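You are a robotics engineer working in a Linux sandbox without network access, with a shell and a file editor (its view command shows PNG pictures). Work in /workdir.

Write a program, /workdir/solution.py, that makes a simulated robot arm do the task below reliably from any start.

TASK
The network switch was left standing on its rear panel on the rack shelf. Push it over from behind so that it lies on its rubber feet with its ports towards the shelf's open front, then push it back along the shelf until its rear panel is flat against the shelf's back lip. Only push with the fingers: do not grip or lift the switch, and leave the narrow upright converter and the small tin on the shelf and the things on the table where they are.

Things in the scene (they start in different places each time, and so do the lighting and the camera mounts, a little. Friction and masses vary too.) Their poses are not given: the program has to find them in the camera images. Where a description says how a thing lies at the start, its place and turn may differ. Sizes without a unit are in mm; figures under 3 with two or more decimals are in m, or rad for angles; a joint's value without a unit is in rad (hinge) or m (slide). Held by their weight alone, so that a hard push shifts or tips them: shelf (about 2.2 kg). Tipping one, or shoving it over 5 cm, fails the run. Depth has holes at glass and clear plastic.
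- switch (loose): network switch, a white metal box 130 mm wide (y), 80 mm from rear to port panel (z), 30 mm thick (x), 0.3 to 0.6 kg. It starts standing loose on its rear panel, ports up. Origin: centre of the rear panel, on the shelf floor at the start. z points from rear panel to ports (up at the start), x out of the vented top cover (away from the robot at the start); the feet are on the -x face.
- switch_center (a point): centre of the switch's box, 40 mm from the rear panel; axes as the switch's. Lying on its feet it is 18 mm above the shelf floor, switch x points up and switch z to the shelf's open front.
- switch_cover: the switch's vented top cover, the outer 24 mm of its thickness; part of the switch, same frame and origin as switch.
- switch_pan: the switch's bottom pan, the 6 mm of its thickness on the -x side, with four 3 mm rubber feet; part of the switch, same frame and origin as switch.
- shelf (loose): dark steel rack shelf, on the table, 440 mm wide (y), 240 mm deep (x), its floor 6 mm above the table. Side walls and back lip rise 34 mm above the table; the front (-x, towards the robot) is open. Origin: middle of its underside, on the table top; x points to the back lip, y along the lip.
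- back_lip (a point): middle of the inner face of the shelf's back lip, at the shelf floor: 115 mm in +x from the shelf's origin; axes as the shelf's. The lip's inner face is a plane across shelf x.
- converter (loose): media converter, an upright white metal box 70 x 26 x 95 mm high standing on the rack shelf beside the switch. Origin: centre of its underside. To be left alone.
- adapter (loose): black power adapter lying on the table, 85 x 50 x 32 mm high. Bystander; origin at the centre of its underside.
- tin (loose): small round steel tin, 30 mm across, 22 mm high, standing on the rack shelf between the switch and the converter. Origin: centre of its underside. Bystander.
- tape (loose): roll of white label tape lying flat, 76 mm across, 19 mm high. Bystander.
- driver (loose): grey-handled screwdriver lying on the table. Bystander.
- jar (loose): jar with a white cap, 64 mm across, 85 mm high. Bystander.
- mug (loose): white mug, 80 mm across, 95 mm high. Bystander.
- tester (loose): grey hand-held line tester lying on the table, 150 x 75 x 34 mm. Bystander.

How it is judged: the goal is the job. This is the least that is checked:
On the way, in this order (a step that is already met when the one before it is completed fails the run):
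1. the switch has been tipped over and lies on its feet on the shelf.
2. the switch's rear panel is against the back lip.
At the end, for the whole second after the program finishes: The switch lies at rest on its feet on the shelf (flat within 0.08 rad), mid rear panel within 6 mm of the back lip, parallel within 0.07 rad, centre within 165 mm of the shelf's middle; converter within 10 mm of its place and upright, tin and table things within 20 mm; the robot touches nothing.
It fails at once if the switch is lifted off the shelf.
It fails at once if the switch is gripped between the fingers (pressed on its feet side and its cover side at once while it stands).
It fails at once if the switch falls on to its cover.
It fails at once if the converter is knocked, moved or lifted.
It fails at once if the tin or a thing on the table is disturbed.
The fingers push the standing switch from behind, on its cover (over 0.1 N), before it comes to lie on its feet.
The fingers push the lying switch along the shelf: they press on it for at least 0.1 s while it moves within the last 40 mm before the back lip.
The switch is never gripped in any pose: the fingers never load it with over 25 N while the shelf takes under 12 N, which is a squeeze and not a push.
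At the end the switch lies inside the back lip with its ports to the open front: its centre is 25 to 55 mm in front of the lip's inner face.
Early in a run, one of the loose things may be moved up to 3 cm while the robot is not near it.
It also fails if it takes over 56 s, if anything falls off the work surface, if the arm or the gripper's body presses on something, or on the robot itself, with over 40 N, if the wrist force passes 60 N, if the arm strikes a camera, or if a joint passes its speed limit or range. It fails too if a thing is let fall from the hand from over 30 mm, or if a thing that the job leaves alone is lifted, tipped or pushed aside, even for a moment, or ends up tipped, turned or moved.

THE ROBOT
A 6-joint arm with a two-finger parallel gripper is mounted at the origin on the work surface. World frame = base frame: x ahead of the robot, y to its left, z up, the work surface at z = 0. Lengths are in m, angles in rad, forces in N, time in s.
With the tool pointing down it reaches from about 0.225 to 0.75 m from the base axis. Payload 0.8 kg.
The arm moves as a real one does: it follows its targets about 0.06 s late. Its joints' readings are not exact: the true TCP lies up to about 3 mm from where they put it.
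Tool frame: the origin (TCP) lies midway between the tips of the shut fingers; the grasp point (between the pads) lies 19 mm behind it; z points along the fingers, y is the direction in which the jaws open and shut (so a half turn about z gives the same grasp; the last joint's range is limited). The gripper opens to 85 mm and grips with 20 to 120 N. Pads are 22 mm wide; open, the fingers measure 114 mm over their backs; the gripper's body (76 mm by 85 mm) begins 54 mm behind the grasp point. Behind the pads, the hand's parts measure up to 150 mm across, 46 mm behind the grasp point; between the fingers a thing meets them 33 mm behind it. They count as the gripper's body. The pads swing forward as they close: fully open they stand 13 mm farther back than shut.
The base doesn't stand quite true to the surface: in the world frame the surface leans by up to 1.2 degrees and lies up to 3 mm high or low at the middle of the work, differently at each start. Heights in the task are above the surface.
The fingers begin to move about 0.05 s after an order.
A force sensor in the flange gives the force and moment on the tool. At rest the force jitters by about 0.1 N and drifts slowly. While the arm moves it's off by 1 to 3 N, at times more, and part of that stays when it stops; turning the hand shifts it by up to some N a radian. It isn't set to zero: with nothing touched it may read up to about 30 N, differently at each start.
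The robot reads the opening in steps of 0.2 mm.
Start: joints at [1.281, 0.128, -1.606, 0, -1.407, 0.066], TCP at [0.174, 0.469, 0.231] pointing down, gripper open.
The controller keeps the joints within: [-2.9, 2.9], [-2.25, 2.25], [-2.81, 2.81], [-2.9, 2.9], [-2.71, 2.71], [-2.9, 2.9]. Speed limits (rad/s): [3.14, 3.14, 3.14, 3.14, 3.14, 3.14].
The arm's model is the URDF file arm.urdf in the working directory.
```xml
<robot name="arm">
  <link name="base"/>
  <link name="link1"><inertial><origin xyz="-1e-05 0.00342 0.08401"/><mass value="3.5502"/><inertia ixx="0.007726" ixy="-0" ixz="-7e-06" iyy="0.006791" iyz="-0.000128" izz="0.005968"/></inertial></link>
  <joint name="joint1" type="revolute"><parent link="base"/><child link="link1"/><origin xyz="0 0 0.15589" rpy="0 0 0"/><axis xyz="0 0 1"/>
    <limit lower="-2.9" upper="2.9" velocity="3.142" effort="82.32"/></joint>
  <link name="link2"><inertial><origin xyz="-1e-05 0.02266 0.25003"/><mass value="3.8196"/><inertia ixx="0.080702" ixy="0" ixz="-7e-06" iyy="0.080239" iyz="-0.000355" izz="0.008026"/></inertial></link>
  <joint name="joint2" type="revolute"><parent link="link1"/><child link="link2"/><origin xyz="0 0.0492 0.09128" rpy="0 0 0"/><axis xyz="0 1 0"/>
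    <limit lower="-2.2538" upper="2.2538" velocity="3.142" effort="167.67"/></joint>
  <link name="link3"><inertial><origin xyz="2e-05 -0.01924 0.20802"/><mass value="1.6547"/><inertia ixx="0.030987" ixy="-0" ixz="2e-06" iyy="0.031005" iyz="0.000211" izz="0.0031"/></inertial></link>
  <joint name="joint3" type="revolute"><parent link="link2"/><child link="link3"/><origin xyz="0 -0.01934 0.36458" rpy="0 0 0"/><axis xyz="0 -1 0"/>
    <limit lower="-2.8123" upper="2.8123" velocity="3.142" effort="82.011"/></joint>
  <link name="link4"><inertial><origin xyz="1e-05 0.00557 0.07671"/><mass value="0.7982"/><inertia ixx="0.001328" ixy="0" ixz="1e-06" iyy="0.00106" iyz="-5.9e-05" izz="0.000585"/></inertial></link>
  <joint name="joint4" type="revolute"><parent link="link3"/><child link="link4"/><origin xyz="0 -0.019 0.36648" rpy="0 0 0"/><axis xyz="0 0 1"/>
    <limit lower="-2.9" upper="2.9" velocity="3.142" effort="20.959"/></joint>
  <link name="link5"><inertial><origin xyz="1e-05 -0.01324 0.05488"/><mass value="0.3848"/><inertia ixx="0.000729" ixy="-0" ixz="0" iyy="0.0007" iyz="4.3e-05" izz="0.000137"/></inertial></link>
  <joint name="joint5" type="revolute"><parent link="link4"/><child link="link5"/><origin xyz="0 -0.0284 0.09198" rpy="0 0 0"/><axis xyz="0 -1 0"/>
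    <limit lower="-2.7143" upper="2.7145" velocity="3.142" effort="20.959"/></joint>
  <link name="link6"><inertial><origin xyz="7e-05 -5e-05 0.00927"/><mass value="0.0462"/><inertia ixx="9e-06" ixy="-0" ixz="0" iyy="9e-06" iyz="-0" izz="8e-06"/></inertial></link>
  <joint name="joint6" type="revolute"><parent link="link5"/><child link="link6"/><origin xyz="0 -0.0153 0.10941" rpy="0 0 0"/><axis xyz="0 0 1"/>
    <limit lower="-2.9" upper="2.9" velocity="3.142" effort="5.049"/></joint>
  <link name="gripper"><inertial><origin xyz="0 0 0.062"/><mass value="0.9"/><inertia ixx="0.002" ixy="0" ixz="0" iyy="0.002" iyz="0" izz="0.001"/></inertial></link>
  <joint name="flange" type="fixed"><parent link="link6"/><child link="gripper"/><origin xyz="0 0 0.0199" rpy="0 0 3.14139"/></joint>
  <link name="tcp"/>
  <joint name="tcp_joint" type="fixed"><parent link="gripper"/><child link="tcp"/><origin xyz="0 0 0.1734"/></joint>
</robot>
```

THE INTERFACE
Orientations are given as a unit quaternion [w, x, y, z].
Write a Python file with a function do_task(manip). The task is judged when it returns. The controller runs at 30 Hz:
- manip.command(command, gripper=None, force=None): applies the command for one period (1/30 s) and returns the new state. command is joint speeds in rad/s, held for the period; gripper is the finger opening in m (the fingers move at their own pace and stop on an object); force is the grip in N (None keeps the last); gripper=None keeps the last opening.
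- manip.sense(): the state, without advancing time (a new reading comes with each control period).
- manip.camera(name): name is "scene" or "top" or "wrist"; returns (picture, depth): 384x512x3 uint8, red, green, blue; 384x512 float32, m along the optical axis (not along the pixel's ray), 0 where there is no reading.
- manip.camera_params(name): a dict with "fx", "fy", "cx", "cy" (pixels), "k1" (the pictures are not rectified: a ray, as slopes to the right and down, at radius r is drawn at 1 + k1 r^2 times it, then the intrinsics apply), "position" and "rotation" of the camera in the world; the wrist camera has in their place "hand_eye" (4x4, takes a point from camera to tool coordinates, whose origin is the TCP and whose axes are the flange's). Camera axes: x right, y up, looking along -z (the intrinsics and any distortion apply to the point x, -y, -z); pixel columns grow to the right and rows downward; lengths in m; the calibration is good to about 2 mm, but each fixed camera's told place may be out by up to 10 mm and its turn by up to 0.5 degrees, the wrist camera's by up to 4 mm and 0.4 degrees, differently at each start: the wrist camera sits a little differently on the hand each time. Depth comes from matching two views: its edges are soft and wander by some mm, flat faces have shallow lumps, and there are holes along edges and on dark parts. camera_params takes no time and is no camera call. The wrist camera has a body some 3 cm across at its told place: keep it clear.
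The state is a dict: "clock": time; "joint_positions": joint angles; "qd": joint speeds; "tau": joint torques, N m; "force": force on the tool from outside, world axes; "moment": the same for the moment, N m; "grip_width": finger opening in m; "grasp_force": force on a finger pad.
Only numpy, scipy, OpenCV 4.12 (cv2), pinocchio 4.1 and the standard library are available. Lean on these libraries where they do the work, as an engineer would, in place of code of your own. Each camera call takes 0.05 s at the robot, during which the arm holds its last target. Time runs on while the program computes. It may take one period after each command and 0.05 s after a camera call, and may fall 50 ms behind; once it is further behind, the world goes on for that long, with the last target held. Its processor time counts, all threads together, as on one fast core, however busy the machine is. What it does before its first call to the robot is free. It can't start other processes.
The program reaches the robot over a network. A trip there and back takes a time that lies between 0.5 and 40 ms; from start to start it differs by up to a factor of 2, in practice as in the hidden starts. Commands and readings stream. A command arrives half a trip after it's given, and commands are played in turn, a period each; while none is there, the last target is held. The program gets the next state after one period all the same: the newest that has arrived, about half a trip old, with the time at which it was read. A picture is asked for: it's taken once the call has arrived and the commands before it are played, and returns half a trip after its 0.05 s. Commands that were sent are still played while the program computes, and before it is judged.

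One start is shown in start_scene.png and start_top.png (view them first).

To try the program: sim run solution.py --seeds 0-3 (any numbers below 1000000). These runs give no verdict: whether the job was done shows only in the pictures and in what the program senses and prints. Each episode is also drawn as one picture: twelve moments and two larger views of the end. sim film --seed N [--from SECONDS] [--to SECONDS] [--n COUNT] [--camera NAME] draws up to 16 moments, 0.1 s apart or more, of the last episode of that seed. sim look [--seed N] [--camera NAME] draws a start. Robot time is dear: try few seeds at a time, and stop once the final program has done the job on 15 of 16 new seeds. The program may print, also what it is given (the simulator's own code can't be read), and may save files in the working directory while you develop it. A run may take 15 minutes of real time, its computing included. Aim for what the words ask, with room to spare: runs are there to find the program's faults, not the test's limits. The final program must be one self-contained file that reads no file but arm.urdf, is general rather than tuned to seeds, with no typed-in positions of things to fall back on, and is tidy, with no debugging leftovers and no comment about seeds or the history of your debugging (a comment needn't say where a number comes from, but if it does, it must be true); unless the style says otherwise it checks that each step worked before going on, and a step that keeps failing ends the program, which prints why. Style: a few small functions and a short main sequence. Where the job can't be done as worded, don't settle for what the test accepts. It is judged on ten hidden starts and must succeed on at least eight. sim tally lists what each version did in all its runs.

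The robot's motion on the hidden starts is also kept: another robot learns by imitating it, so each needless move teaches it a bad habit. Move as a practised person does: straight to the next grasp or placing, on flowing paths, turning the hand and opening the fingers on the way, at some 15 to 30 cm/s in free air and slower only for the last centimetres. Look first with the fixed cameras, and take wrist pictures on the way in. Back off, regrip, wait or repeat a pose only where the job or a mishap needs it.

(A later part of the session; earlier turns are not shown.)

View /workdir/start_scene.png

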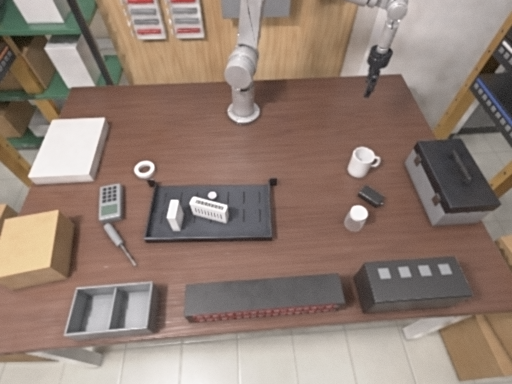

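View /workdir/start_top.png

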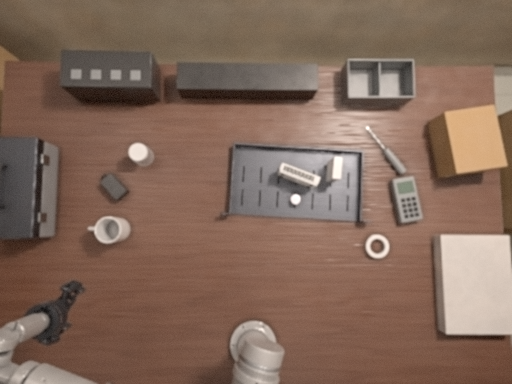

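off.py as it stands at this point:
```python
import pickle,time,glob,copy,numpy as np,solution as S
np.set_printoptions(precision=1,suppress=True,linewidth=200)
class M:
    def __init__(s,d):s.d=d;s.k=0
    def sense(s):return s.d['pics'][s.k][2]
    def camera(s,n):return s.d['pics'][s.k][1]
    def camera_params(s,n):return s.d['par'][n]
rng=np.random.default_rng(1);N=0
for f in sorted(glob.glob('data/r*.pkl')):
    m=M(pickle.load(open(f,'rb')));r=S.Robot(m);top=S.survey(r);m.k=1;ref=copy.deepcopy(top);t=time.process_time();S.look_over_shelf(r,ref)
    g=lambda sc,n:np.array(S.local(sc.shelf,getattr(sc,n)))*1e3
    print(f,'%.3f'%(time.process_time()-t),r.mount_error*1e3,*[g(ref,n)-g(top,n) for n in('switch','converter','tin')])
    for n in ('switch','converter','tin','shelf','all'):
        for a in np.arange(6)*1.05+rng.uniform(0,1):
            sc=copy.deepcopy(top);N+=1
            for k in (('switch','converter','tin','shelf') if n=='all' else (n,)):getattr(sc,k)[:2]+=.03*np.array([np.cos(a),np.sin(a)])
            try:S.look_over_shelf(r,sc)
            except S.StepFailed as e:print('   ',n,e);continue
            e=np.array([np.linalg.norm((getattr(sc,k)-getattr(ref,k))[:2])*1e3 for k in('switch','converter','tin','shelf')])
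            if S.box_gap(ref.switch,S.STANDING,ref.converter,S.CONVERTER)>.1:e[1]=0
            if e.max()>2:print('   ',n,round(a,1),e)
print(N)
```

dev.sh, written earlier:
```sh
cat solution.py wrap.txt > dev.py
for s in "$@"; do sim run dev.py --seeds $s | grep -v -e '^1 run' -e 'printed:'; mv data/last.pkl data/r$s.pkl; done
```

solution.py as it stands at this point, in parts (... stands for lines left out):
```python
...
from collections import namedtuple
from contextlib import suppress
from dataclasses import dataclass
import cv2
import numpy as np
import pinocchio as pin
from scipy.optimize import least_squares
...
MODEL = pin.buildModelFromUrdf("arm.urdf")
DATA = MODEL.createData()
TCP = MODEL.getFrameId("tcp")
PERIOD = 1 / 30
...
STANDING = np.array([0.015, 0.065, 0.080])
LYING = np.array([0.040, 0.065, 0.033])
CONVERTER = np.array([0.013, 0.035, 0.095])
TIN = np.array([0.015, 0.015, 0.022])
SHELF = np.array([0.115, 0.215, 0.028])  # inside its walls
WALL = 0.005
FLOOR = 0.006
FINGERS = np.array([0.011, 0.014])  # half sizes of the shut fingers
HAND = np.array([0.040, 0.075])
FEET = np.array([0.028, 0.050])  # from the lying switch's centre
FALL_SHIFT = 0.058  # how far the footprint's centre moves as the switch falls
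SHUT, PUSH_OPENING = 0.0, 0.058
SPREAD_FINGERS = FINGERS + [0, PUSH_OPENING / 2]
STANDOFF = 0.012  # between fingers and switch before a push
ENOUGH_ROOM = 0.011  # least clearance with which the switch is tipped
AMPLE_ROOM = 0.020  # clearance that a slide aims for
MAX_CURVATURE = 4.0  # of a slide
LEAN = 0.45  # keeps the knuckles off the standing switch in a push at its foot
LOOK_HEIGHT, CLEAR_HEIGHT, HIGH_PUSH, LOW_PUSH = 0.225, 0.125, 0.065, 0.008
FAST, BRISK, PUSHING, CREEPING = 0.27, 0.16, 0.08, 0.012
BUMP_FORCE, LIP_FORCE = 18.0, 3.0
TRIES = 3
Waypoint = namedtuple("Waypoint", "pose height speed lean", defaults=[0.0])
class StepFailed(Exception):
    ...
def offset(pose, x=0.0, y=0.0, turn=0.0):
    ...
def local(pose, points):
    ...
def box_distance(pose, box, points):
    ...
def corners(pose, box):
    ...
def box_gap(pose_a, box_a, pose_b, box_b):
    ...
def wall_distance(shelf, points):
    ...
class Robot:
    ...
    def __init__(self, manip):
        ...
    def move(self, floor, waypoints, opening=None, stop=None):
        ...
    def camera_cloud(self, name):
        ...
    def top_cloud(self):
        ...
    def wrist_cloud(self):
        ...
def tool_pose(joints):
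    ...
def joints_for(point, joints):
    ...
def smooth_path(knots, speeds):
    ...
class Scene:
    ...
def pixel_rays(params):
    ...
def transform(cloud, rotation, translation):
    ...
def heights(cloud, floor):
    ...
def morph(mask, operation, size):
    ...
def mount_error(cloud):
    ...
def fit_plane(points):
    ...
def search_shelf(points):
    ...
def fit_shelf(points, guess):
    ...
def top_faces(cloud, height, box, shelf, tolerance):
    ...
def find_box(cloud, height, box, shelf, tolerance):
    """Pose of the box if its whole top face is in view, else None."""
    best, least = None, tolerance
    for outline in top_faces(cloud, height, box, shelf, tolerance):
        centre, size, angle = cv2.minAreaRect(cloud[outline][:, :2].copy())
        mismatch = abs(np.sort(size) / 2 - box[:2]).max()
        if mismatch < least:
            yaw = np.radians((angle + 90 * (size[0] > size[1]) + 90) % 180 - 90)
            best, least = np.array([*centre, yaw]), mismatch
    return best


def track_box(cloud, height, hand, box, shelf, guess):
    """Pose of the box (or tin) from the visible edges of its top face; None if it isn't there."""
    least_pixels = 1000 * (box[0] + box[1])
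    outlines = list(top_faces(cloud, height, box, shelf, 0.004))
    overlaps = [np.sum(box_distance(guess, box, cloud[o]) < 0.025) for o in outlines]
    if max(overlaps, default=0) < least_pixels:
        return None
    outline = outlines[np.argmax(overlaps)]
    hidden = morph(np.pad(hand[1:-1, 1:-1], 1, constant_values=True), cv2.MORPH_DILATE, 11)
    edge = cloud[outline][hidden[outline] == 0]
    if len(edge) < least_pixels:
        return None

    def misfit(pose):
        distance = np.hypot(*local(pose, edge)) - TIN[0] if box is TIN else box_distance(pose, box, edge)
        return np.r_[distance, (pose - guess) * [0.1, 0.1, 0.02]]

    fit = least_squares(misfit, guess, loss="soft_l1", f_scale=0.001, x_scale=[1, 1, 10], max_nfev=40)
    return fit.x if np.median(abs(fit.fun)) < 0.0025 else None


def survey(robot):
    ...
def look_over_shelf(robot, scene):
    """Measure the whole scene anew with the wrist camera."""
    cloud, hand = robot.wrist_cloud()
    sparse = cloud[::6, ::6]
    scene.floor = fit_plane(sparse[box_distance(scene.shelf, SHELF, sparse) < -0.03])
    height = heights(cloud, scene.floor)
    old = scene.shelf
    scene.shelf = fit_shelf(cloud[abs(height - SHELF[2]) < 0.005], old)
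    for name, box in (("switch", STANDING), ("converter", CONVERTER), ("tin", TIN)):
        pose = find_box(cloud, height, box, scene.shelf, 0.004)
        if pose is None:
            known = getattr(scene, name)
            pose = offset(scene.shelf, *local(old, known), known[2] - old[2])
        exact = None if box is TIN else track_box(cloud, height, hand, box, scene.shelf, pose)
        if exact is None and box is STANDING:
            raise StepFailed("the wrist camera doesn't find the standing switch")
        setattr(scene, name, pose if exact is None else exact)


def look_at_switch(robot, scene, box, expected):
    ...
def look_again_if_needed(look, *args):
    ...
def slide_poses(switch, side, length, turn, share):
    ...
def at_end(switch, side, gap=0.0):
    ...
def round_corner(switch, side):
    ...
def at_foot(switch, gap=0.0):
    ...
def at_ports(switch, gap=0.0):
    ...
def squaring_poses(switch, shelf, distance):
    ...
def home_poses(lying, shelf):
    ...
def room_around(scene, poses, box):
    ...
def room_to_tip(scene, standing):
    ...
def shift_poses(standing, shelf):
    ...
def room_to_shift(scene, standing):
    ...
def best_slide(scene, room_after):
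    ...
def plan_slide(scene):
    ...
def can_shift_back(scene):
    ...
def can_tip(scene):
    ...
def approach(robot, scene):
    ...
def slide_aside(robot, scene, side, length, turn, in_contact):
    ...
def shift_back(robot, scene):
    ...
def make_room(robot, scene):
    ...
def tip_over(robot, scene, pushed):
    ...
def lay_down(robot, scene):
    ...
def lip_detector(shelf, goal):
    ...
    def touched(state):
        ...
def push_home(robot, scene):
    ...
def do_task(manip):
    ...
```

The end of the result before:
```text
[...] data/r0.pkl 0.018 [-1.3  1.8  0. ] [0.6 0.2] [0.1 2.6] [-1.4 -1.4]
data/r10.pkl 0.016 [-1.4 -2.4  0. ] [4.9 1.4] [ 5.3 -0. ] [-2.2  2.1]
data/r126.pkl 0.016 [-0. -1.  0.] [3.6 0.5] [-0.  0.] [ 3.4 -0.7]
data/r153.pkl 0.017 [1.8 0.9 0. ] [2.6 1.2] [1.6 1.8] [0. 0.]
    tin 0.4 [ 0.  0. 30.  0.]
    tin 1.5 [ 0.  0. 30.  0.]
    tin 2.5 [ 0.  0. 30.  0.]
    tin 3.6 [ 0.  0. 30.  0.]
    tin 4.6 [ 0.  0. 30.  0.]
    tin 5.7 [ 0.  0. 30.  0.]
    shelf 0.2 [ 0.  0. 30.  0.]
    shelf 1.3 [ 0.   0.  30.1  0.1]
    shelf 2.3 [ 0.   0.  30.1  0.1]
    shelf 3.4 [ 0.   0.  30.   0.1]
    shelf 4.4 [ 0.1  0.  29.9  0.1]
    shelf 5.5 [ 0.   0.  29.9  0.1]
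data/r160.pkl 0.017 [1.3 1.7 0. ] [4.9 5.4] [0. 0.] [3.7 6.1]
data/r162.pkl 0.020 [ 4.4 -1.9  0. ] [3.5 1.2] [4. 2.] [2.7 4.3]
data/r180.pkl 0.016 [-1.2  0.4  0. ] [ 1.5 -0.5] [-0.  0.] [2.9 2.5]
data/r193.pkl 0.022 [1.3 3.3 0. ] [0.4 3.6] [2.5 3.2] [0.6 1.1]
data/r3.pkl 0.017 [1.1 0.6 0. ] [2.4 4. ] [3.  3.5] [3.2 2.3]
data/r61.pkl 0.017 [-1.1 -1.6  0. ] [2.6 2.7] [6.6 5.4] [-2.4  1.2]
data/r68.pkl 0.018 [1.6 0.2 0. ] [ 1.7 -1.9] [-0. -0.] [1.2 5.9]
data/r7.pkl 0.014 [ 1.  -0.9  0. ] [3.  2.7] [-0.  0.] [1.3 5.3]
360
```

```bash
cd /workdir; head -9 ed.py > ed4.py; cat >> ed4.py <<'E'
rep("best, least = None, tolerance","best, least = None, max(tolerance, 0.009 if box is TIN else 0)")
rep('"""Pose of the box if its whole top face is in view, else None."""','"""Pose of the box if its whole top face (for the tin, about half) is in view, else None."""')
rep("exact = None if box is TIN else track_box","exact = track_box")
rep("""[np.sum(box_distance(guess, box, cloud[o]) < 0.025) for o in outlines]
    if max(overlaps, default=0) < least_pixels:""","""[np.clip(1 - box_distance(guess, box, cloud[o]) / 0.03, 0, 1).sum() for o in outlines]
    if max(overlaps, default=0) < least_pixels / 2:""")
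open('solution.py','w').write(s)
E
python3 ed4.py; python3 off.py; bash dev.sh 61 108; sim film --seed 61 --from 3 --to 14 --n 16 --camera wrist
```

```text
data/r0.pkl 0.021 [-1.3  1.8  0. ] [0.6 0.2] [0.1 2.6] [-1.3 -0.7]
data/r10.pkl 0.019 [-1.4 -2.4  0. ] [4.9 1.4] [ 5.3 -0. ] [-2.4  2.3]
data/r126.pkl 0.018 [-0. -1.  0.] [3.6 0.5] [-0.  0.] [ 3.9 -1.7]
data/r153.pkl 0.023 [1.8 0.9 0. ] [2.6 1.2] [1.6 1.8] [1.3 0.6]
data/r160.pkl 0.016 [1.3 1.7 0. ] [4.9 5.4] [0. 0.] [3.7 5.9]
data/r162.pkl 0.021 [ 4.4 -1.9  0. ] [3.5 1.2] [4. 2.] [2.8 5.2]
data/r180.pkl 0.018 [-1.2  0.4  0. ] [ 1.5 -0.5] [-0.  0.] [2.8 1.9]
data/r193.pkl 0.023 [1.3 3.3 0. ] [0.4 3.6] [2.5 3.2] [0.3 1.5]
data/r3.pkl 0.024 [1.1 0.6 0. ] [2.4 4. ] [3.  3.5] [3.8 3. ]
data/r61.pkl 0.019 [-1.1 -1.6  0. ] [2.6 2.7] [6.6 5.4] [-2.5  1.3]
data/r68.pkl 0.021 [1.6 0.2 0. ] [ 1.7 -1.9] [-0. -0.] [1.8 6.1]
data/r7.pkl 0.017 [ 1.  -0.9  0. ] [3.  2.7] [-0.  0.] [0.9 5. ]
360
seed 61: ran (16.36 s)
  peaks (forces smoothed over 0.04 s; joint_speed as a share of its limit): {'wrist_N': 7.16, 'joint_speed': 0.4}
    0.07 top   shelf [565.4  97.2   3.7] sw [-1.4 33.  17.9] cv [  13.2 -115.7  -86.5] tin [-49.6   0.8] room -52.7
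       plan [ 1.  69.  -9.5]
    2.75 wrist shelf [562.6 100.1   3.3] sw [ 1.4 33.7 16.1] cv [  19.7 -111.3  -88.4] tin [-52.1   0.6] room -52.5
       plan [  1.   69.  -12.7]
    5.13 look standing True exp [-24.4  99.1   3.5] got [-22.9  98.9   3.3] room 8.3
       plan None
    9.02 look standing True exp [ 20.  100.1  -0. ] got [12.9 98.4  0.1] room 17.7
    11.40 look lying True exp [-45.1  98.3   0.1] got [-45.3  97.6   0.1] 
    15.04 look lying True exp [75.  97.7  0. ] got [73.6 97.8 -0.1] 
    Done: the switch lies against the back lip (gap 1.4 mm, skew -0.002 rad).
seed 61 drawn, picture: /workdir/pics/film_23_61.png
seed 108: ran (16.07 s)
  peaks (forces smoothed over 0.04 s; joint_speed as a share of its limit): {'wrist_N': 9.87, 'joint_speed': 0.4}
    0.07 top   shelf [455.3 -17.8  -3.1] sw [-0.  57.  24.9] cv [  25.2 -113.6   85.1] tin [-63.1  -5. ] room -29.7
       plan [ 1.  39.  -8.9]
    2.78 wrist shelf [455.5 -14.3  -3.9] sw [ 2.  60.6 23. ] cv [  27.1 -112.8   90.4] tin [-60.   -3.9] room -30.7
       plan [ 1.  39.  -8.9]
    4.83 look standing True exp [-20.   94.3  14.1] got [-18.4  94.   13.9] room 5.0
       plan None
    8.75 look standing True exp [19.6 98.6 -0. ] got [12.6 97.1  0.8] room 20.0
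    11.13 look lying True exp [-45.4  96.4   0.8] got [-46.2  95.5   0.7] 
    14.75 look lying True exp [75. 96.  0.] got [73.2 96.3  0. ] 
    Done: the switch lies against the back lip (gap 1.8 mm, skew 0.001 rad).
seed 108 drawn, picture: /workdir/pics/film_24_108.png
picture: /workdir/pics/part_0_61.png
```

View /workdir/pics/part_0_61.png

```bash
cd /workdir; cat solution.py | sed -n '1,55p;275,600p'
```

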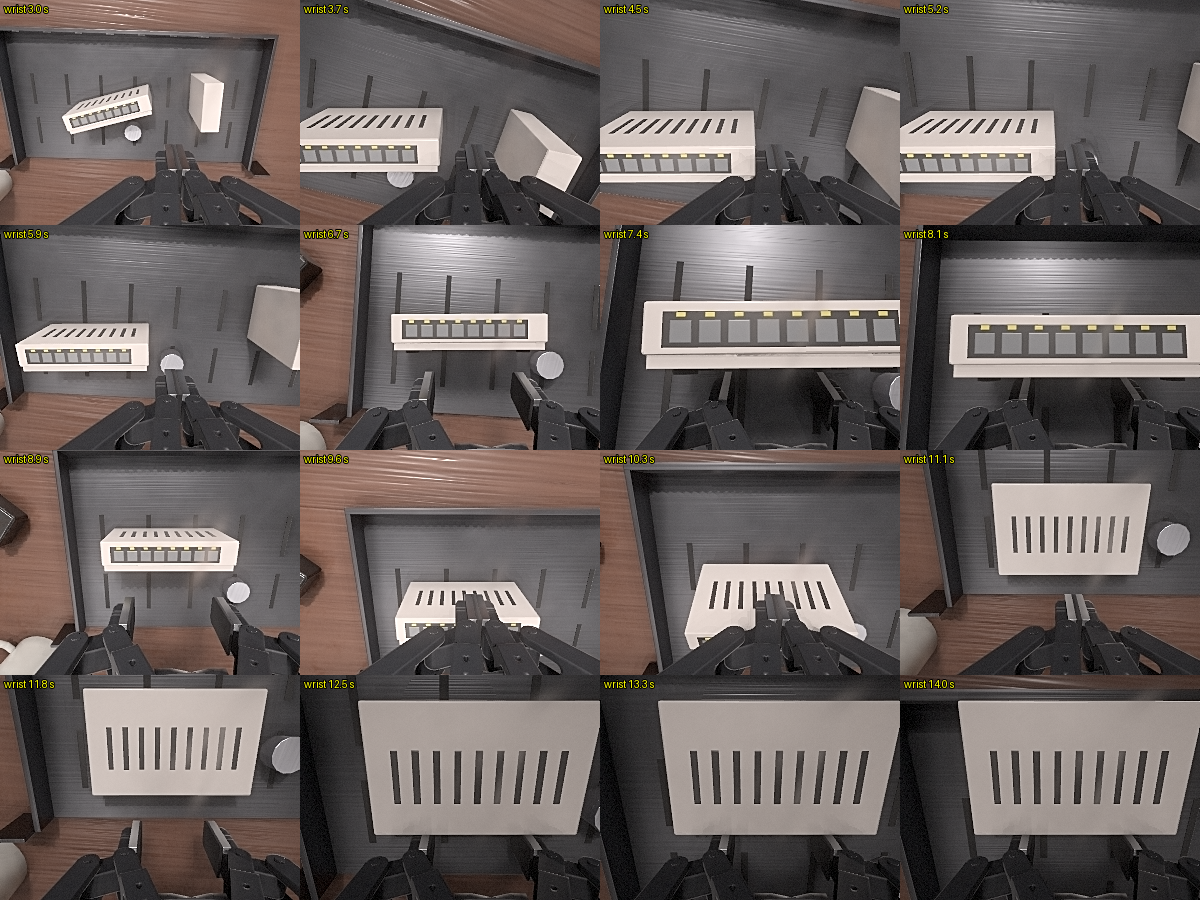

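```text
"""Tip the standing network switch on to its feet and push it to the shelf's back lip.

If it would fall on the tin or a wall, it is first slid aside by a push on one end;
if it stands too far forward for that to help, it is pushed back at its foot.

A pose is (x, y, yaw) in the plane, in the world unless said otherwise. The switch's pose
is that of its footprint's centre: x towards the back lip, y along its width.
Heights are above the shelf floor. Units: m, rad, s, N.
"""
from collections import namedtuple
from contextlib import suppress
from dataclasses import dataclass

import cv2
import numpy as np
import pinocchio as pin
from scipy.optimize import least_squares

cv2.setNumThreads(1)
MODEL = pin.buildModelFromUrdf("arm.urdf")
DATA = MODEL.createData()
TCP = MODEL.getFrameId("tcp")
PERIOD = 1 / 30

# Boxes: half depth (x), half width (y), height.
STANDING = np.array([0.015, 0.065, 0.080])
LYING = np.array([0.040, 0.065, 0.033])
CONVERTER = np.array([0.013, 0.035, 0.095])
TIN = np.array([0.015, 0.015, 0.022])
SHELF = np.array([0.115, 0.215, 0.028])  # inside its walls
WALL = 0.005
FLOOR = 0.006
FINGERS = np.array([0.011, 0.014])  # half sizes of the shut fingers
HAND = np.array([0.040, 0.075])
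FEET = np.array([0.028, 0.050])  # from the lying switch's centre

FALL_SHIFT = 0.058  # how far the footprint's centre moves as the switch falls
SHUT, PUSH_OPENING = 0.0, 0.058
SPREAD_FINGERS = FINGERS + [0, PUSH_OPENING / 2]
STANDOFF = 0.012  # between fingers and switch before a push
ENOUGH_ROOM = 0.011  # least clearance with which the switch is tipped
AMPLE_ROOM = 0.020  # clearance that a slide aims for
MAX_CURVATURE = 4.0  # of a slide
LEAN = 0.45  # keeps the knuckles off the standing switch in a push at its foot

LOOK_HEIGHT, CLEAR_HEIGHT, HIGH_PUSH, LOW_PUSH = 0.225, 0.125, 0.065, 0.008
FAST, BRISK, PUSHING, CREEPING = 0.27, 0.16, 0.08, 0.012
BUMP_FORCE, LIP_FORCE = 18.0, 3.0
TRIES = 3

Waypoint = namedtuple("Waypoint", "pose height speed lean", defaults=[0.0])


class StepFailed(Exception):
    """A step can't be completed; the message says why."""
    """Pose of the box if its whole top face (for the tin, about half) is in view, else None."""
    best, least = None, max(tolerance, 0.009 if box is TIN else 0)
    for outline in top_faces(cloud, height, box, shelf, tolerance):
        centre, size, angle = cv2.minAreaRect(cloud[outline][:, :2].copy())
        mismatch = abs(np.sort(size) / 2 - box[:2]).max()
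        if mismatch < least:
            yaw = np.radians((angle + 90 * (size[0] > size[1]) + 90) % 180 - 90)
            best, least = np.array([*centre, yaw]), mismatch
    return best


def track_box(cloud, height, hand, box, shelf, guess):
    """Pose of the box (or tin) from the visible edges of its top face; None if it isn't there."""
    least_pixels = 1000 * (box[0] + box[1])
    outlines = list(top_faces(cloud, height, box, shelf, 0.004))
    overlaps = [np.clip(1 - box_distance(guess, box, cloud[o]) / 0.03, 0, 1).sum() for o in outlines]
    if max(overlaps, default=0) < least_pixels / 2:
        return None
    outline = outlines[np.argmax(overlaps)]
    hidden = morph(np.pad(hand[1:-1, 1:-1], 1, constant_values=True), cv2.MORPH_DILATE, 11)
    edge = cloud[outline][hidden[outline] == 0]
    if len(edge) < least_pixels:
        return None

    def misfit(pose):
        distance = np.hypot(*local(pose, edge)) - TIN[0] if box is TIN else box_distance(pose, box, edge)
        return np.r_[distance, (pose - guess) * [0.1, 0.1, 0.02]]

    fit = least_squares(misfit, guess, loss="soft_l1", f_scale=0.001, x_scale=[1, 1, 10], max_nfev=40)
    return fit.x if np.median(abs(fit.fun)) < 0.0025 else None


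def survey(robot):
    """Find the shelf and the things on it with the top camera."""
    cloud = robot.top_cloud()
    sparse = cloud[::4, ::4]
    table = sparse[(abs(sparse[..., 0] - 0.45) < 0.3) & (abs(sparse[..., 1]) < 0.5)]
    height = heights(cloud, fit_plane(table) + [0, 0, FLOOR])
    walls = cloud[(height > 0.009) & (height < 0.035)]
    shelf = fit_shelf(walls, search_shelf(walls))
    floor = fit_plane(sparse[box_distance(shelf, SHELF, sparse) < -0.01])
    height = heights(cloud, floor)
    things = {}
    for name, box in (("switch", STANDING), ("converter", CONVERTER), ("tin", TIN)):
        things[name] = find_box(cloud, height, box, shelf, 0.011)
        if things[name] is None:
            raise StepFailed(f"the {name} isn't seen standing on the shelf")
    return Scene(floor, shelf, **things)


def look_over_shelf(robot, scene):
    """Measure the whole scene anew with the wrist camera."""
    cloud, hand = robot.wrist_cloud()
    sparse = cloud[::6, ::6]
    scene.floor = fit_plane(sparse[box_distance(scene.shelf, SHELF, sparse) < -0.03])
    height = heights(cloud, scene.floor)
    old = scene.shelf
    scene.shelf = fit_shelf(cloud[abs(height - SHELF[2]) < 0.005], old)
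    for name, box in (("switch", STANDING), ("converter", CONVERTER), ("tin", TIN)):
        pose = find_box(cloud, height, box, scene.shelf, 0.004)
        if pose is None:
            known = getattr(scene, name)
            pose = offset(scene.shelf, *local(old, known), known[2] - old[2])
        exact = track_box(cloud, height, hand, box, scene.shelf, pose)
        if exact is None and box is STANDING:
            raise StepFailed("the wrist camera doesn't find the standing switch")
        setattr(scene, name, pose if exact is None else exact)


def look_at_switch(robot, scene, box, expected):
    """Measure the switch's pose with the wrist camera; False if it isn't seen as that box."""
    for _ in range(TRIES):
        cloud, hand = robot.wrist_cloud()
        pose = track_box(cloud, heights(cloud, scene.floor), hand, box, scene.shelf, expected)
        if pose is not None:
            scene.switch = pose
            return True
    return False


def look_again_if_needed(look, *args):
    for _ in range(TRIES - 1):
        with suppress(StepFailed):
            return look(*args)
    return look(*args)


# ---------------------------------------------------------------- planning

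def slide_poses(switch, side, length, turn, share):
    """The standing switch after a share of a slide towards its side (+1 or -1 along its y).

    Pushed at one end, its other end follows its heading, here along an arc.
    """
    angle = turn * share
    chord = length * share * np.sinc(angle / (2 * np.pi))
    nose = offset(offset(switch, 0, side * STANDING[1], angle / 2), 0, side * chord, angle / 2)
    return offset(nose, 0, -side * STANDING[1])


def at_end(switch, side, gap=0.0):
    """Hand pose for pushing the standing switch towards its side."""
    return offset(switch, 0.001, -side * (STANDING[1] + FINGERS[1] + gap))


def round_corner(switch, side):
    """Hand pose on the way from that end to the switch's cover."""
    return offset(at_end(switch, side, 0.004), STANDING[0] + FINGERS[0] + STANDOFF)


def at_foot(switch, gap=0.0):
    """Pose of the leaning hand for pushing the standing switch back."""
    return offset(switch, -STANDING[0] - 0.008 - gap)


def at_ports(switch, gap=0.0):
    """Hand pose for pushing the lying switch back."""
    return offset(switch, -LYING[0] - FINGERS[0] - gap)


def squaring_poses(switch, shelf, distance):
    """Poses of the switch as it is pushed back along an arc that ends square to the shelf."""
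    skew = switch[..., 2] - shelf[2]
    poses = [switch]
    for _ in range(3):
        poses.append(offset(offset(poses[-1], turn=-skew / 6), distance / 3, 0, -skew / 6))
    return poses


def home_poses(lying, shelf):
    """Poses of the lying switch on its way to the lip; it is square before it gets there."""
    home = SHELF[0] - LYING[0]
    poses = squaring_poses(lying, shelf, 0.75 * (home - local(shelf, lying)[0]))
    return np.array(poses + [offset(shelf, home, local(shelf, poses[-1])[1])])


def room_around(scene, poses, box):
    """Clearance of a footprint from the tin, the converter and the side walls."""
    return np.minimum.reduce([
        box_distance(poses, box, scene.tin) - TIN[0],
        box_gap(poses, box, scene.converter, CONVERTER),
        SHELF[1] - abs(local(scene.shelf, corners(poses, box))[1]).max(0)])


def room_to_tip(scene, standing):
    """Least clearance of switch and hand if it is tipped from that pose and pushed home."""
    lying = offset(standing, -FALL_SHIFT)
    way = home_poses(lying, scene.shelf)
    return np.minimum.reduce([
        room_around(scene, way, LYING).min(0),
        room_around(scene, at_ports(lying, STANDOFF), SPREAD_FINGERS),
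        box_gap(at_ports(way[-1]), HAND, scene.converter, CONVERTER),
        local(scene.shelf, corners(lying, FEET))[0].min(0) + SHELF[0] + WALL])


def shift_poses(standing, shelf):
    """Poses of the standing switch as it is pushed back past the shelf's middle, and square."""
    squaring = STANDING[1] * abs(standing[..., 2] - shelf[2])
    distance = 0.02 + np.maximum(-local(shelf, standing)[0], squaring)
    return np.array(squaring_poses(standing, shelf, distance))


def room_to_shift(scene, standing):
    """Least clearance if the switch is pushed back from that pose, then tipped and pushed home."""
    way = shift_poses(standing, scene.shelf)
    room_on_way = np.minimum(room_around(scene, way, STANDING).min(0),
                             room_around(scene, at_foot(standing, STANDOFF + 0.005), SPREAD_FINGERS + 0.005))
    return np.minimum(room_to_tip(scene, way[-1]), room_on_way + ENOUGH_ROOM)


def best_slide(scene, room_after):
    """The shortest (side, length, turn) that leaves ample room; None if none leaves enough."""
    grid = np.meshgrid([-1, 1], np.arange(0.015, 0.18, 0.006), np.linspace(-1, 1, 11))
    side, length, bend = (g.ravel() for g in grid)
    turn = bend * MAX_CURVATURE * length
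    way = slide_poses(scene.switch, side, length, turn, np.linspace(0.25, 1, 4)[:, None])
    room_on_way = np.minimum.reduce([
        room_around(scene, way, STANDING).min(0),
        SHELF[0] - local(scene.shelf, corners(way, STANDING))[0].max((0, 1)),
        box_gap(at_end(way, side), FINGERS, scene.converter, CONVERTER).min(0),
        box_gap(round_corner(way[-1], side), FINGERS, scene.converter, CONVERTER)])
    room = np.minimum(room_after(scene, way[-1]), room_on_way + ENOUGH_ROOM)
    skew = abs(way[-1, :, 2] - scene.shelf[2])
    best = np.argmin(20 * np.maximum(AMPLE_ROOM - room, 0) + length + 0.02 * abs(turn) + 0.1 * skew)
    return (side[best], length[best], turn[best]) if room[best] > ENOUGH_ROOM + 0.003 else None


def plan_slide(scene):
    """The slide to make next, or None if the switch is better pushed back or can't be slid."""
    slide = best_slide(scene, room_to_tip)
    return slide if slide or can_shift_back(scene) else best_slide(scene, room_to_shift)


def can_shift_back(scene):
    return room_to_shift(scene, scene.switch) >= ENOUGH_ROOM + 0.002


def can_tip(scene):
    return room_to_tip(scene, scene.switch) >= ENOUGH_ROOM


# ---------------------------------------------------------------- steps

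def approach(robot, scene):
    """Fly over the shelf, abreast of the first push, shutting the fingers on the way."""
    slide = None if can_tip(scene) else plan_slide(scene)
    first = at_end(scene.switch, slide[0]) if slide else scene.switch
    above = offset(scene.shelf, 0.014, local(scene.shelf, first)[1])
    robot.move(scene.floor, [(above, LOOK_HEIGHT, FAST)], SHUT)
    look_again_if_needed(look_over_shelf, robot, scene)


def slide_aside(robot, scene, side, length, turn, in_contact):
    """Slide the standing switch along its width with the shut fingers."""
    path = []
    if not in_contact:
        slack = box_gap(at_end(scene.switch, side), FINGERS, scene.converter, CONVERTER)
        if slack < -0.001:
            raise StepFailed("the fingers don't fit between the switch and the converter")
        entry = at_end(scene.switch, side, min(STANDOFF, 0.4 * slack, slack - 0.003))
        path = [(entry, CLEAR_HEIGHT, FAST), (entry, HIGH_PUSH, BRISK if slack > 0.015 else PUSHING)]
    way = slide_poses(scene.switch, side, length, turn, np.linspace(0, 1, 9))
    robot.move(scene.floor, path + [(pose, HIGH_PUSH, PUSHING) for pose in at_end(way, side)], SHUT)
    if not look_at_switch(robot, scene, STANDING, way[-1]):
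        raise StepFailed("the switch isn't standing where it was slid to")


def shift_back(robot, scene):
    """Push the standing switch back and square, so low on its feet side that it doesn't tip."""
    way = shift_poses(scene.switch, scene.shelf)
    start, away = at_foot(way[[0, -1]], STANDOFF)
    path = [(offset(start, -0.005), STANDING[2] + 0.02, FAST, 0.7 * LEAN), (start, LOW_PUSH, BRISK, LEAN)]
    path += [(pose, LOW_PUSH, PUSHING, LEAN) for pose in at_foot(way)]
    path += [(away, LOW_PUSH + 0.01, PUSHING, LEAN), (offset(away, -0.005), STANDING[2], FAST, LEAN / 2),
             (away, CLEAR_HEIGHT, FAST)]
    robot.move(scene.floor, path, PUSH_OPENING)
    if not look_at_switch(robot, scene, STANDING, way[-1]):
        raise StepFailed("the switch isn't standing where it was pushed to")


def make_room(robot, scene):
    """Shift the standing switch until it can fall freely.

    Returns the side it was slid to if the fingers are still at its end, else 0.
    """
    pushed = 0
    for _ in range(TRIES):
        if can_tip(scene):
            break
        side, length, turn = plan_slide(scene) or (0, 0, 0)
        if pushed and side != pushed:
            clear = at_end(scene.switch, pushed, 0.006)
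            robot.move(scene.floor, [(clear, HIGH_PUSH, PUSHING), (clear, CLEAR_HEIGHT, FAST)])
        if side:
            slide_aside(robot, scene, side, length, turn, in_contact=side == pushed)
        elif can_shift_back(scene):
            shift_back(robot, scene)
        else:
            raise StepFailed("there is no free place on the shelf to tip the switch on to")
        pushed = side
    if not can_tip(scene):
        raise StepFailed("shifting the switch didn't give it room to fall")
    return pushed


def tip_over(robot, scene, pushed):
    """Push high on the cover, following its arc past the balance point; True if it then lies flat."""
    behind = offset(scene.switch, STANDING[0] + FINGERS[0] + STANDOFF)
    if pushed:
        path = [(at_end(scene.switch, pushed, 0.005), HIGH_PUSH, PUSHING),
                (round_corner(scene.switch, pushed), HIGH_PUSH, BRISK)]
    else:
        path = [(offset(behind, 0.004), STANDING[2] + 0.025, FAST)]
    path.append((behind, HIGH_PUSH, BRISK))
    for tilt in np.linspace(0, 0.65, 7):
        contact = (2 * STANDING[0] + 1j * HIGH_PUSH) * np.exp(1j * tilt)  # from the pivot edge
        path.append((offset(scene.switch, contact.real - STANDING[0] + FINGERS[0]), contact.imag, PUSHING))
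    lying = offset(scene.switch, -FALL_SHIFT)
    path.append((at_ports(lying, STANDOFF), contact.imag, BRISK))
    robot.move(scene.floor, path, SHUT)
    return look_at_switch(robot, scene, LYING, lying)


def lay_down(robot, scene):
    """Get the standing switch on to its feet, clear of everything else."""
    for _ in range(TRIES):
        approach(robot, scene)
        pushed = make_room(robot, scene)
        if tip_over(robot, scene, pushed):
            return
    raise StepFailed("the switch won't tip over")


def lip_detector(shelf, goal):
    """A stop test: near the goal, the push meets more than the switch's sliding friction."""
    friction = []

    def touched(state):
        push = -state["force"][:2] @ [np.cos(shelf[2]), np.sin(shelf[2])]
        if local(goal, tool_pose(state["joint_positions"]).translation)[0] < -0.005:
            friction.append(push)
            return False
        return push > np.median(friction[-8:]) + LIP_FORCE
    return touched


def push_home(robot, scene):
    """Push the port panel with spread fingers until the rear panel meets the lip; withdraw.

    Returns the gap and the skew to the lip as seen afterwards.
    """
    for _ in range(TRIES):
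        way = home_poses(scene.switch, scene.shelf)
        start, goal = at_ports(way[0], STANDOFF), at_ports(way[-1])
        path = [(start, LYING[2] + 0.015, BRISK), (start, LOW_PUSH, BRISK)]
        path += [(pose, LOW_PUSH, PUSHING) for pose in at_ports(way) if local(goal, pose)[0] < -0.006]
        path += [(offset(goal, -0.006), LOW_PUSH, PUSHING), (offset(goal, 0.007), LOW_PUSH, CREEPING)]
        touched = robot.move(scene.floor, path, PUSH_OPENING, lip_detector(scene.shelf, goal))
        away = offset(goal, -0.008)
        robot.move(scene.floor, [(away, LOW_PUSH + 0.002, PUSHING), (away, CLEAR_HEIGHT, FAST)])
        if not look_at_switch(robot, scene, LYING, way[-1]):
            raise StepFailed("the switch isn't seen lying at the back lip")
        gap = SHELF[0] - LYING[0] - local(scene.shelf, scene.switch)[0]
        skew = scene.switch[2] - scene.shelf[2]
        if touched and gap < 0.005 and abs(skew) < 0.04:
            return gap, skew
```

```bash
cd /workdir; head -9 ed.py > ed5.py; cat >> ed5.py <<'E'
rep("    path += [(pose, LOW_PUSH, PUSHING, LEAN) for pose in at_foot(way)]\n","""    beyond = at_foot(way[-1], -0.006)  # makes up for the rounding where the path turns back
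    path += [(pose, LOW_PUSH, PUSHING, LEAN) for pose in (*at_foot(way), beyond)]
""")
rep("HAND = np.array([0.040, 0.075])\n","HAND = np.array([0.040, 0.075])  # half sizes of the hand above them\n")
open('solution.py','w').write(s)
E
python3 ed5.py; sim run solution.py --seeds 1000-1007 | grep -v printed: | tee fin1.log; sim tally | tail -3
```

```text
seed 1000: ran (9.97 s)
  peaks (forces smoothed over 0.04 s; joint_speed as a share of its limit): {'wrist_N': 5.49, 'joint_speed': 0.17}
    Done: the switch lies against the back lip (gap 0.6 mm, skew 0.005 rad).
seed 1001: ran (11.15 s)
  peaks (forces smoothed over 0.04 s; joint_speed as a share of its limit): {'wrist_N': 12.29, 'joint_speed': 0.2}
    Done: the switch lies against the back lip (gap -0.8 mm, skew 0.005 rad).
seed 1002: ran (13.3 s)
  peaks (forces smoothed over 0.04 s; joint_speed as a share of its limit): {'wrist_N': 9.1, 'joint_speed': 0.19}
    Done: the switch lies against the back lip (gap -2.4 mm, skew -0.001 rad).
seed 1003: ran (12.42 s)
  peaks (forces smoothed over 0.04 s; joint_speed as a share of its limit): {'wrist_N': 8.46, 'joint_speed': 0.18}
    Done: the switch lies against the back lip (gap -1.7 mm, skew 0.001 rad).
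seed 1004: ran (13.33 s)
  peaks (forces smoothed over 0.04 s; joint_speed as a share of its limit): {'wrist_N': 5.3, 'joint_speed': 0.2}
    Done: the switch lies against the back lip (gap 0.6 mm, skew 0.006 rad).
seed 1005: ran (11.65 s)
  peaks (forces smoothed over 0.04 s; joint_speed as a share of its limit): {'wrist_N': 9.3, 'joint_speed': 0.19}
    Done: the switch lies against the back lip (gap -1.7 mm, skew -0.001 rad).
seed 1006: ran (10.07 s)
  peaks (forces smoothed over 0.04 s; joint_speed as a share of its limit): {'wrist_N': 6.8, 'joint_speed': 0.22}
    Done: the switch lies against the back lip (gap 0.4 mm, skew 0.002 rad).
seed 1007: ran (12.17 s)
  peaks (forces smoothed over 0.04 s; joint_speed as a share of its limit): {'wrist_N': 7.01, 'joint_speed': 0.19}
    Done: the switch lies against the back lip (gap 0.1 mm, skew 0.000 rad).
seed 1000 drawn, picture: /workdir/pics/film_32_1000.png
seed 1001 drawn, picture: /workdir/pics/film_32_1001.png
seed 1002 drawn, picture: /workdir/pics/film_32_1002.png
seed 1003 drawn, picture: /workdir/pics/film_32_1003.png
seed 1004 drawn, picture: /workdir/pics/film_32_1004.png
seed 1005 drawn, picture: /workdir/pics/film_32_1005.png
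seed 1006 drawn, picture: /workdir/pics/film_32_1006.png
seed 1007 drawn, picture: /workdir/pics/film_32_1007.png
8 run
version 5, dev.py: 6 runs, on seeds 10,61,68,126,160,162; peak wrist force 10 N, highest fall 0 mm, largest shift of a thing to be left alone 0 mm
version 6, dev.py: 2 runs, on seeds 61,108; peak wrist force 10 N, highest fall 0 mm, largest shift of a thing to be left alone 0 mm
version 7, solution.py as it stands: 8 runs, on seeds 1000-1007; peak wrist force 12 N, highest fall 0 mm, largest shift of a thing to be left alone 0 mm
```

```bash
cd /workdir; sim run solution.py --seeds 1008-1015 | grep -v -e printed: -e drawn | tee fin2.log; sim tally | tail -1; python3 -c "
import cv2,glob,numpy as np
t=[]
for s in range(1000,1016):
    im=cv2.imread(glob.glob(f'pics/film_*_{s}.png')[0])
    a=cv2.resize(im[85:165,80:220],(280,160),interpolation=cv2.INTER_CUBIC);b=cv2.resize(im[535:615,980:1120],(280,160),interpolation=cv2.INTER_CUBIC)
    c=np.hstack([np.vstack([a,b]),cv2.resize(im[675:,:600],(400,320))]);cv2.putText(c,str(s),(5,20),0,.7,(0,255,255),2);t.append(c)
t+=[t[0]*0]*2
cv2.imwrite('pics/final.png',np.vstack([np.hstack(t[3*r:3*r+3]) for r in range(6)]))"
```

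View /workdir/pics/final.png

```text
seed 1008: ran (13.37 s)
  peaks (forces smoothed over 0.04 s; joint_speed as a share of its limit): {'wrist_N': 8.14, 'joint_speed': 0.33}
    Done: the switch lies against the back lip (gap -0.1 mm, skew 0.001 rad).
seed 1009: ran (10.87 s)
  peaks (forces smoothed over 0.04 s; joint_speed as a share of its limit): {'wrist_N': 6.37, 'joint_speed': 0.23}
    Done: the switch lies against the back lip (gap -0.4 mm, skew 0.003 rad).
seed 1010: ran (13.12 s)
  peaks (forces smoothed over 0.04 s; joint_speed as a share of its limit): {'wrist_N': 7.25, 'joint_speed': 0.23}
    Done: the switch lies against the back lip (gap 1.8 mm, skew -0.003 rad).
seed 1011: ran (12.42 s)
  peaks (forces smoothed over 0.04 s; joint_speed as a share of its limit): {'wrist_N': 5.77, 'joint_speed': 0.23}
    Done: the switch lies against the back lip (gap 1.2 mm, skew -0.002 rad).
seed 1012: ran (9.24 s)
  peaks (forces smoothed over 0.04 s; joint_speed as a share of its limit): {'wrist_N': 6.7, 'joint_speed': 0.21}
    Done: the switch lies against the back lip (gap 0.8 mm, skew 0.006 rad).
seed 1013: ran (11.05 s)
  peaks (forces smoothed over 0.04 s; joint_speed as a share of its limit): {'wrist_N': 5.97, 'joint_speed': 0.22}
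    Done: the switch lies against the back lip (gap 0.1 mm, skew -0.000 rad).
seed 1014: ran (12.67 s)
  peaks (forces smoothed over 0.04 s; joint_speed as a share of its limit): {'wrist_N': 6.73, 'joint_speed': 0.18}
    Done: the switch lies against the back lip (gap -1.9 mm, skew 0.005 rad).
seed 1015: ran (10.98 s)
  peaks (forces smoothed over 0.04 s; joint_speed as a share of its limit): {'wrist_N': 6.61, 'joint_speed': 0.21}
    Done: the switch lies against the back lip (gap -0.2 mm, skew 0.001 rad).
8 run
version 7, solution.py as it stands: 16 runs, on seeds 1000-1015; peak wrist force 12 N, highest fall 0 mm, largest shift of a thing to be left alone 0 mm
```

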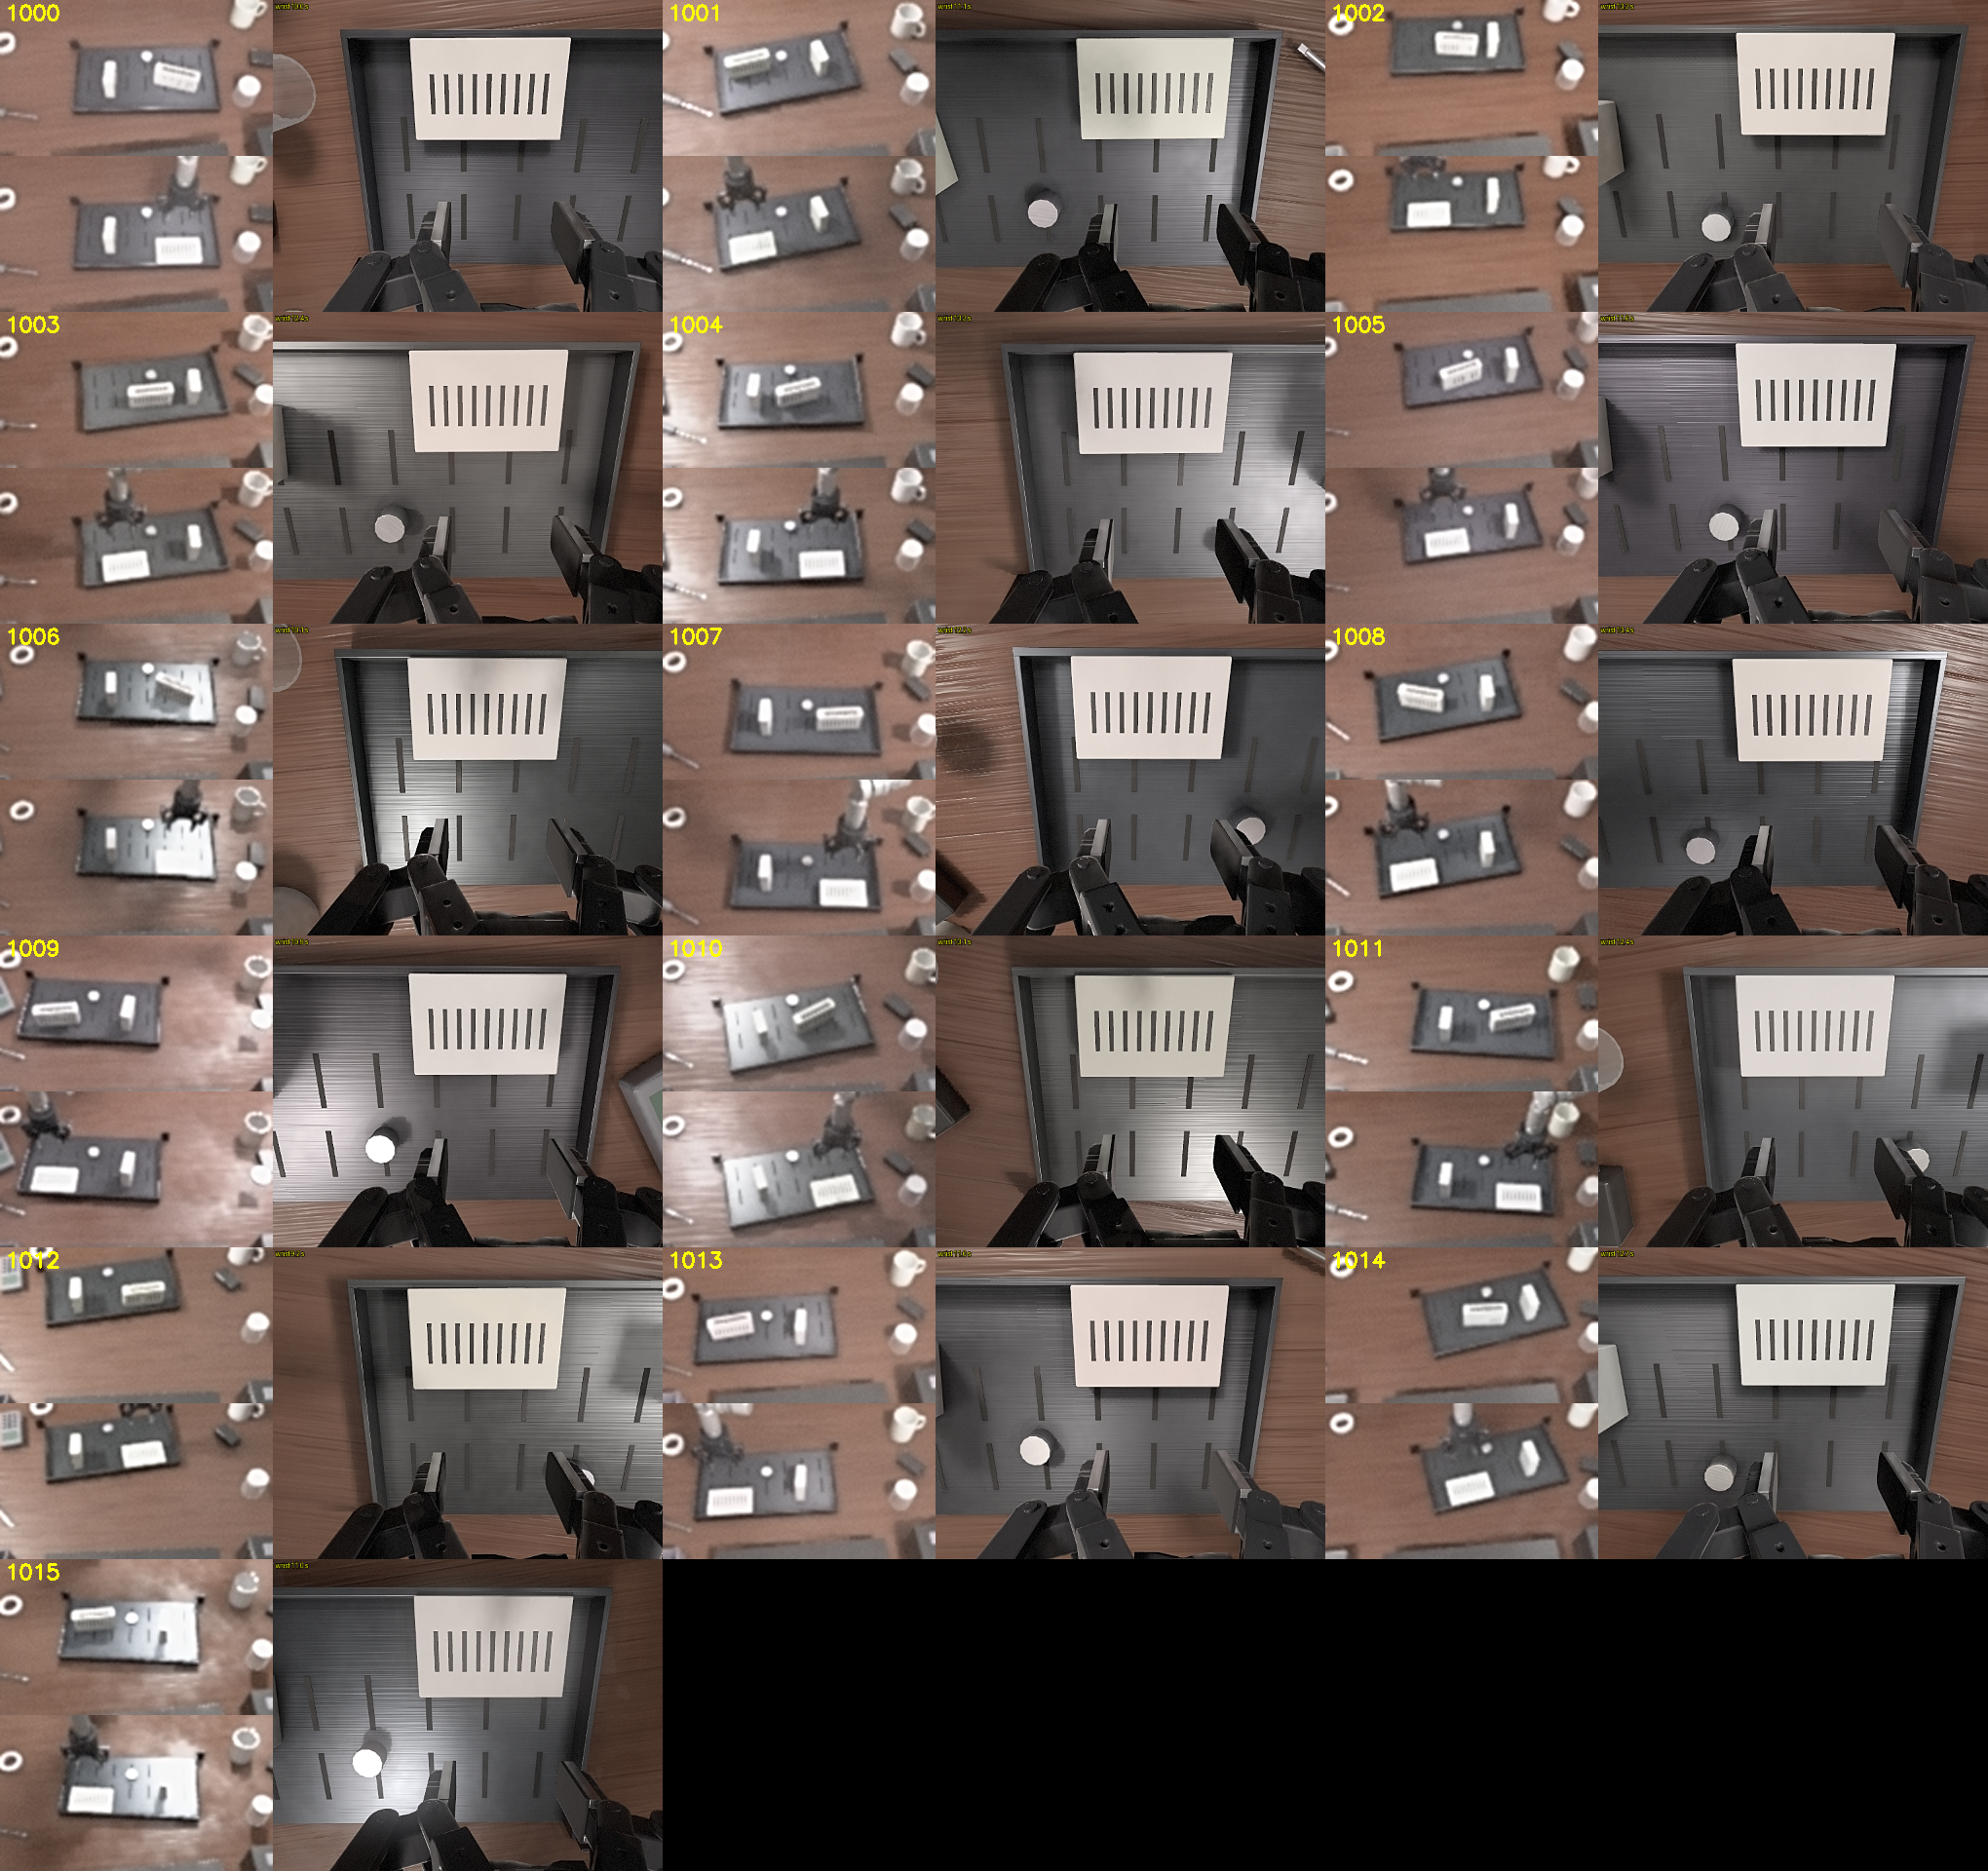

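```bash
cd /workdir; cat > replay.py <<'E'
import pickle,numpy as np,solution as S
for seed in (7,61,108):
    d=pickle.load(open(f'data/r{seed}.pkl','rb'))
    class M:
        k=-1;v=[]
        def sense(s):return d['pics'][max(s.k,0)][2]
        def camera(s,n):s.k+=1;return d['pics'][s.k][1]
        def camera_params(s,n):return d['par'][n]
        def command(s,v,gripper=None):s.v.append(v);return s.sense()
    m=M();r=S.Robot(m);sc=S.survey(r);S.lay_down(r,sc);print(seed,'ok, pictures',m.k+1,'max joint speed %.2f'%abs(np.array(m.v)).max())
E
python3 replay.py; mkdir -p dev; mv *.log ed*.py cap.py probe.py v2.py v3.py viz.py off.py mc.py plot.py laystat.py replay.py wrap.txt dev.py dev.sh data looks dev/; grep -n -i -e seed -e pickle -e 'print(' solution.py; sim tally; ls
```

```text
7 ok, pictures 4 max joint speed 1.44
61 ok, pictures 5 max joint speed 1.24
108 ok, pictures 5 max joint speed 1.25
611:        print(f"Done: the switch lies against the back lip (gap {1000 * gap:.1f} mm, skew {skew:.3f} rad).")
613:        print(f"Stopped: {reason}.")
version 1, cap.py: 8 runs, on seeds 0-7; peak wrist force 0 N, highest fall 0 mm, largest shift of a thing to be left alone 0 mm
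version 2, probe.py: 2 runs, on seeds 8,10; peak wrist force 1 N, highest fall 0 mm, largest shift of a thing to be left alone 0 mm
version 3, dev.py: 2 runs, on seeds 0,3; peak wrist force 8 N, highest fall 0 mm, largest shift of a thing to be left alone 0 mm
version 4, dev.py: 4 runs, on seeds 7,153,180,193; peak wrist force 8 N, highest fall 0 mm, largest shift of a thing to be left alone 0 mm
version 5, dev.py: 6 runs, on seeds 10,61,68,126,160,162; peak wrist force 10 N, highest fall 0 mm, largest shift of a thing to be left alone 0 mm
version 6, dev.py: 2 runs, on seeds 61,108; peak wrist force 10 N, highest fall 0 mm, largest shift of a thing to be left alone 0 mm
version 7, solution.py as it stands: 16 runs, on seeds 1000-1015; peak wrist force 12 N, highest fall 0 mm, largest shift of a thing to be left alone 0 mm
arm.urdf
dev
pics
solution.py
start_scene.png
start_top.png
```

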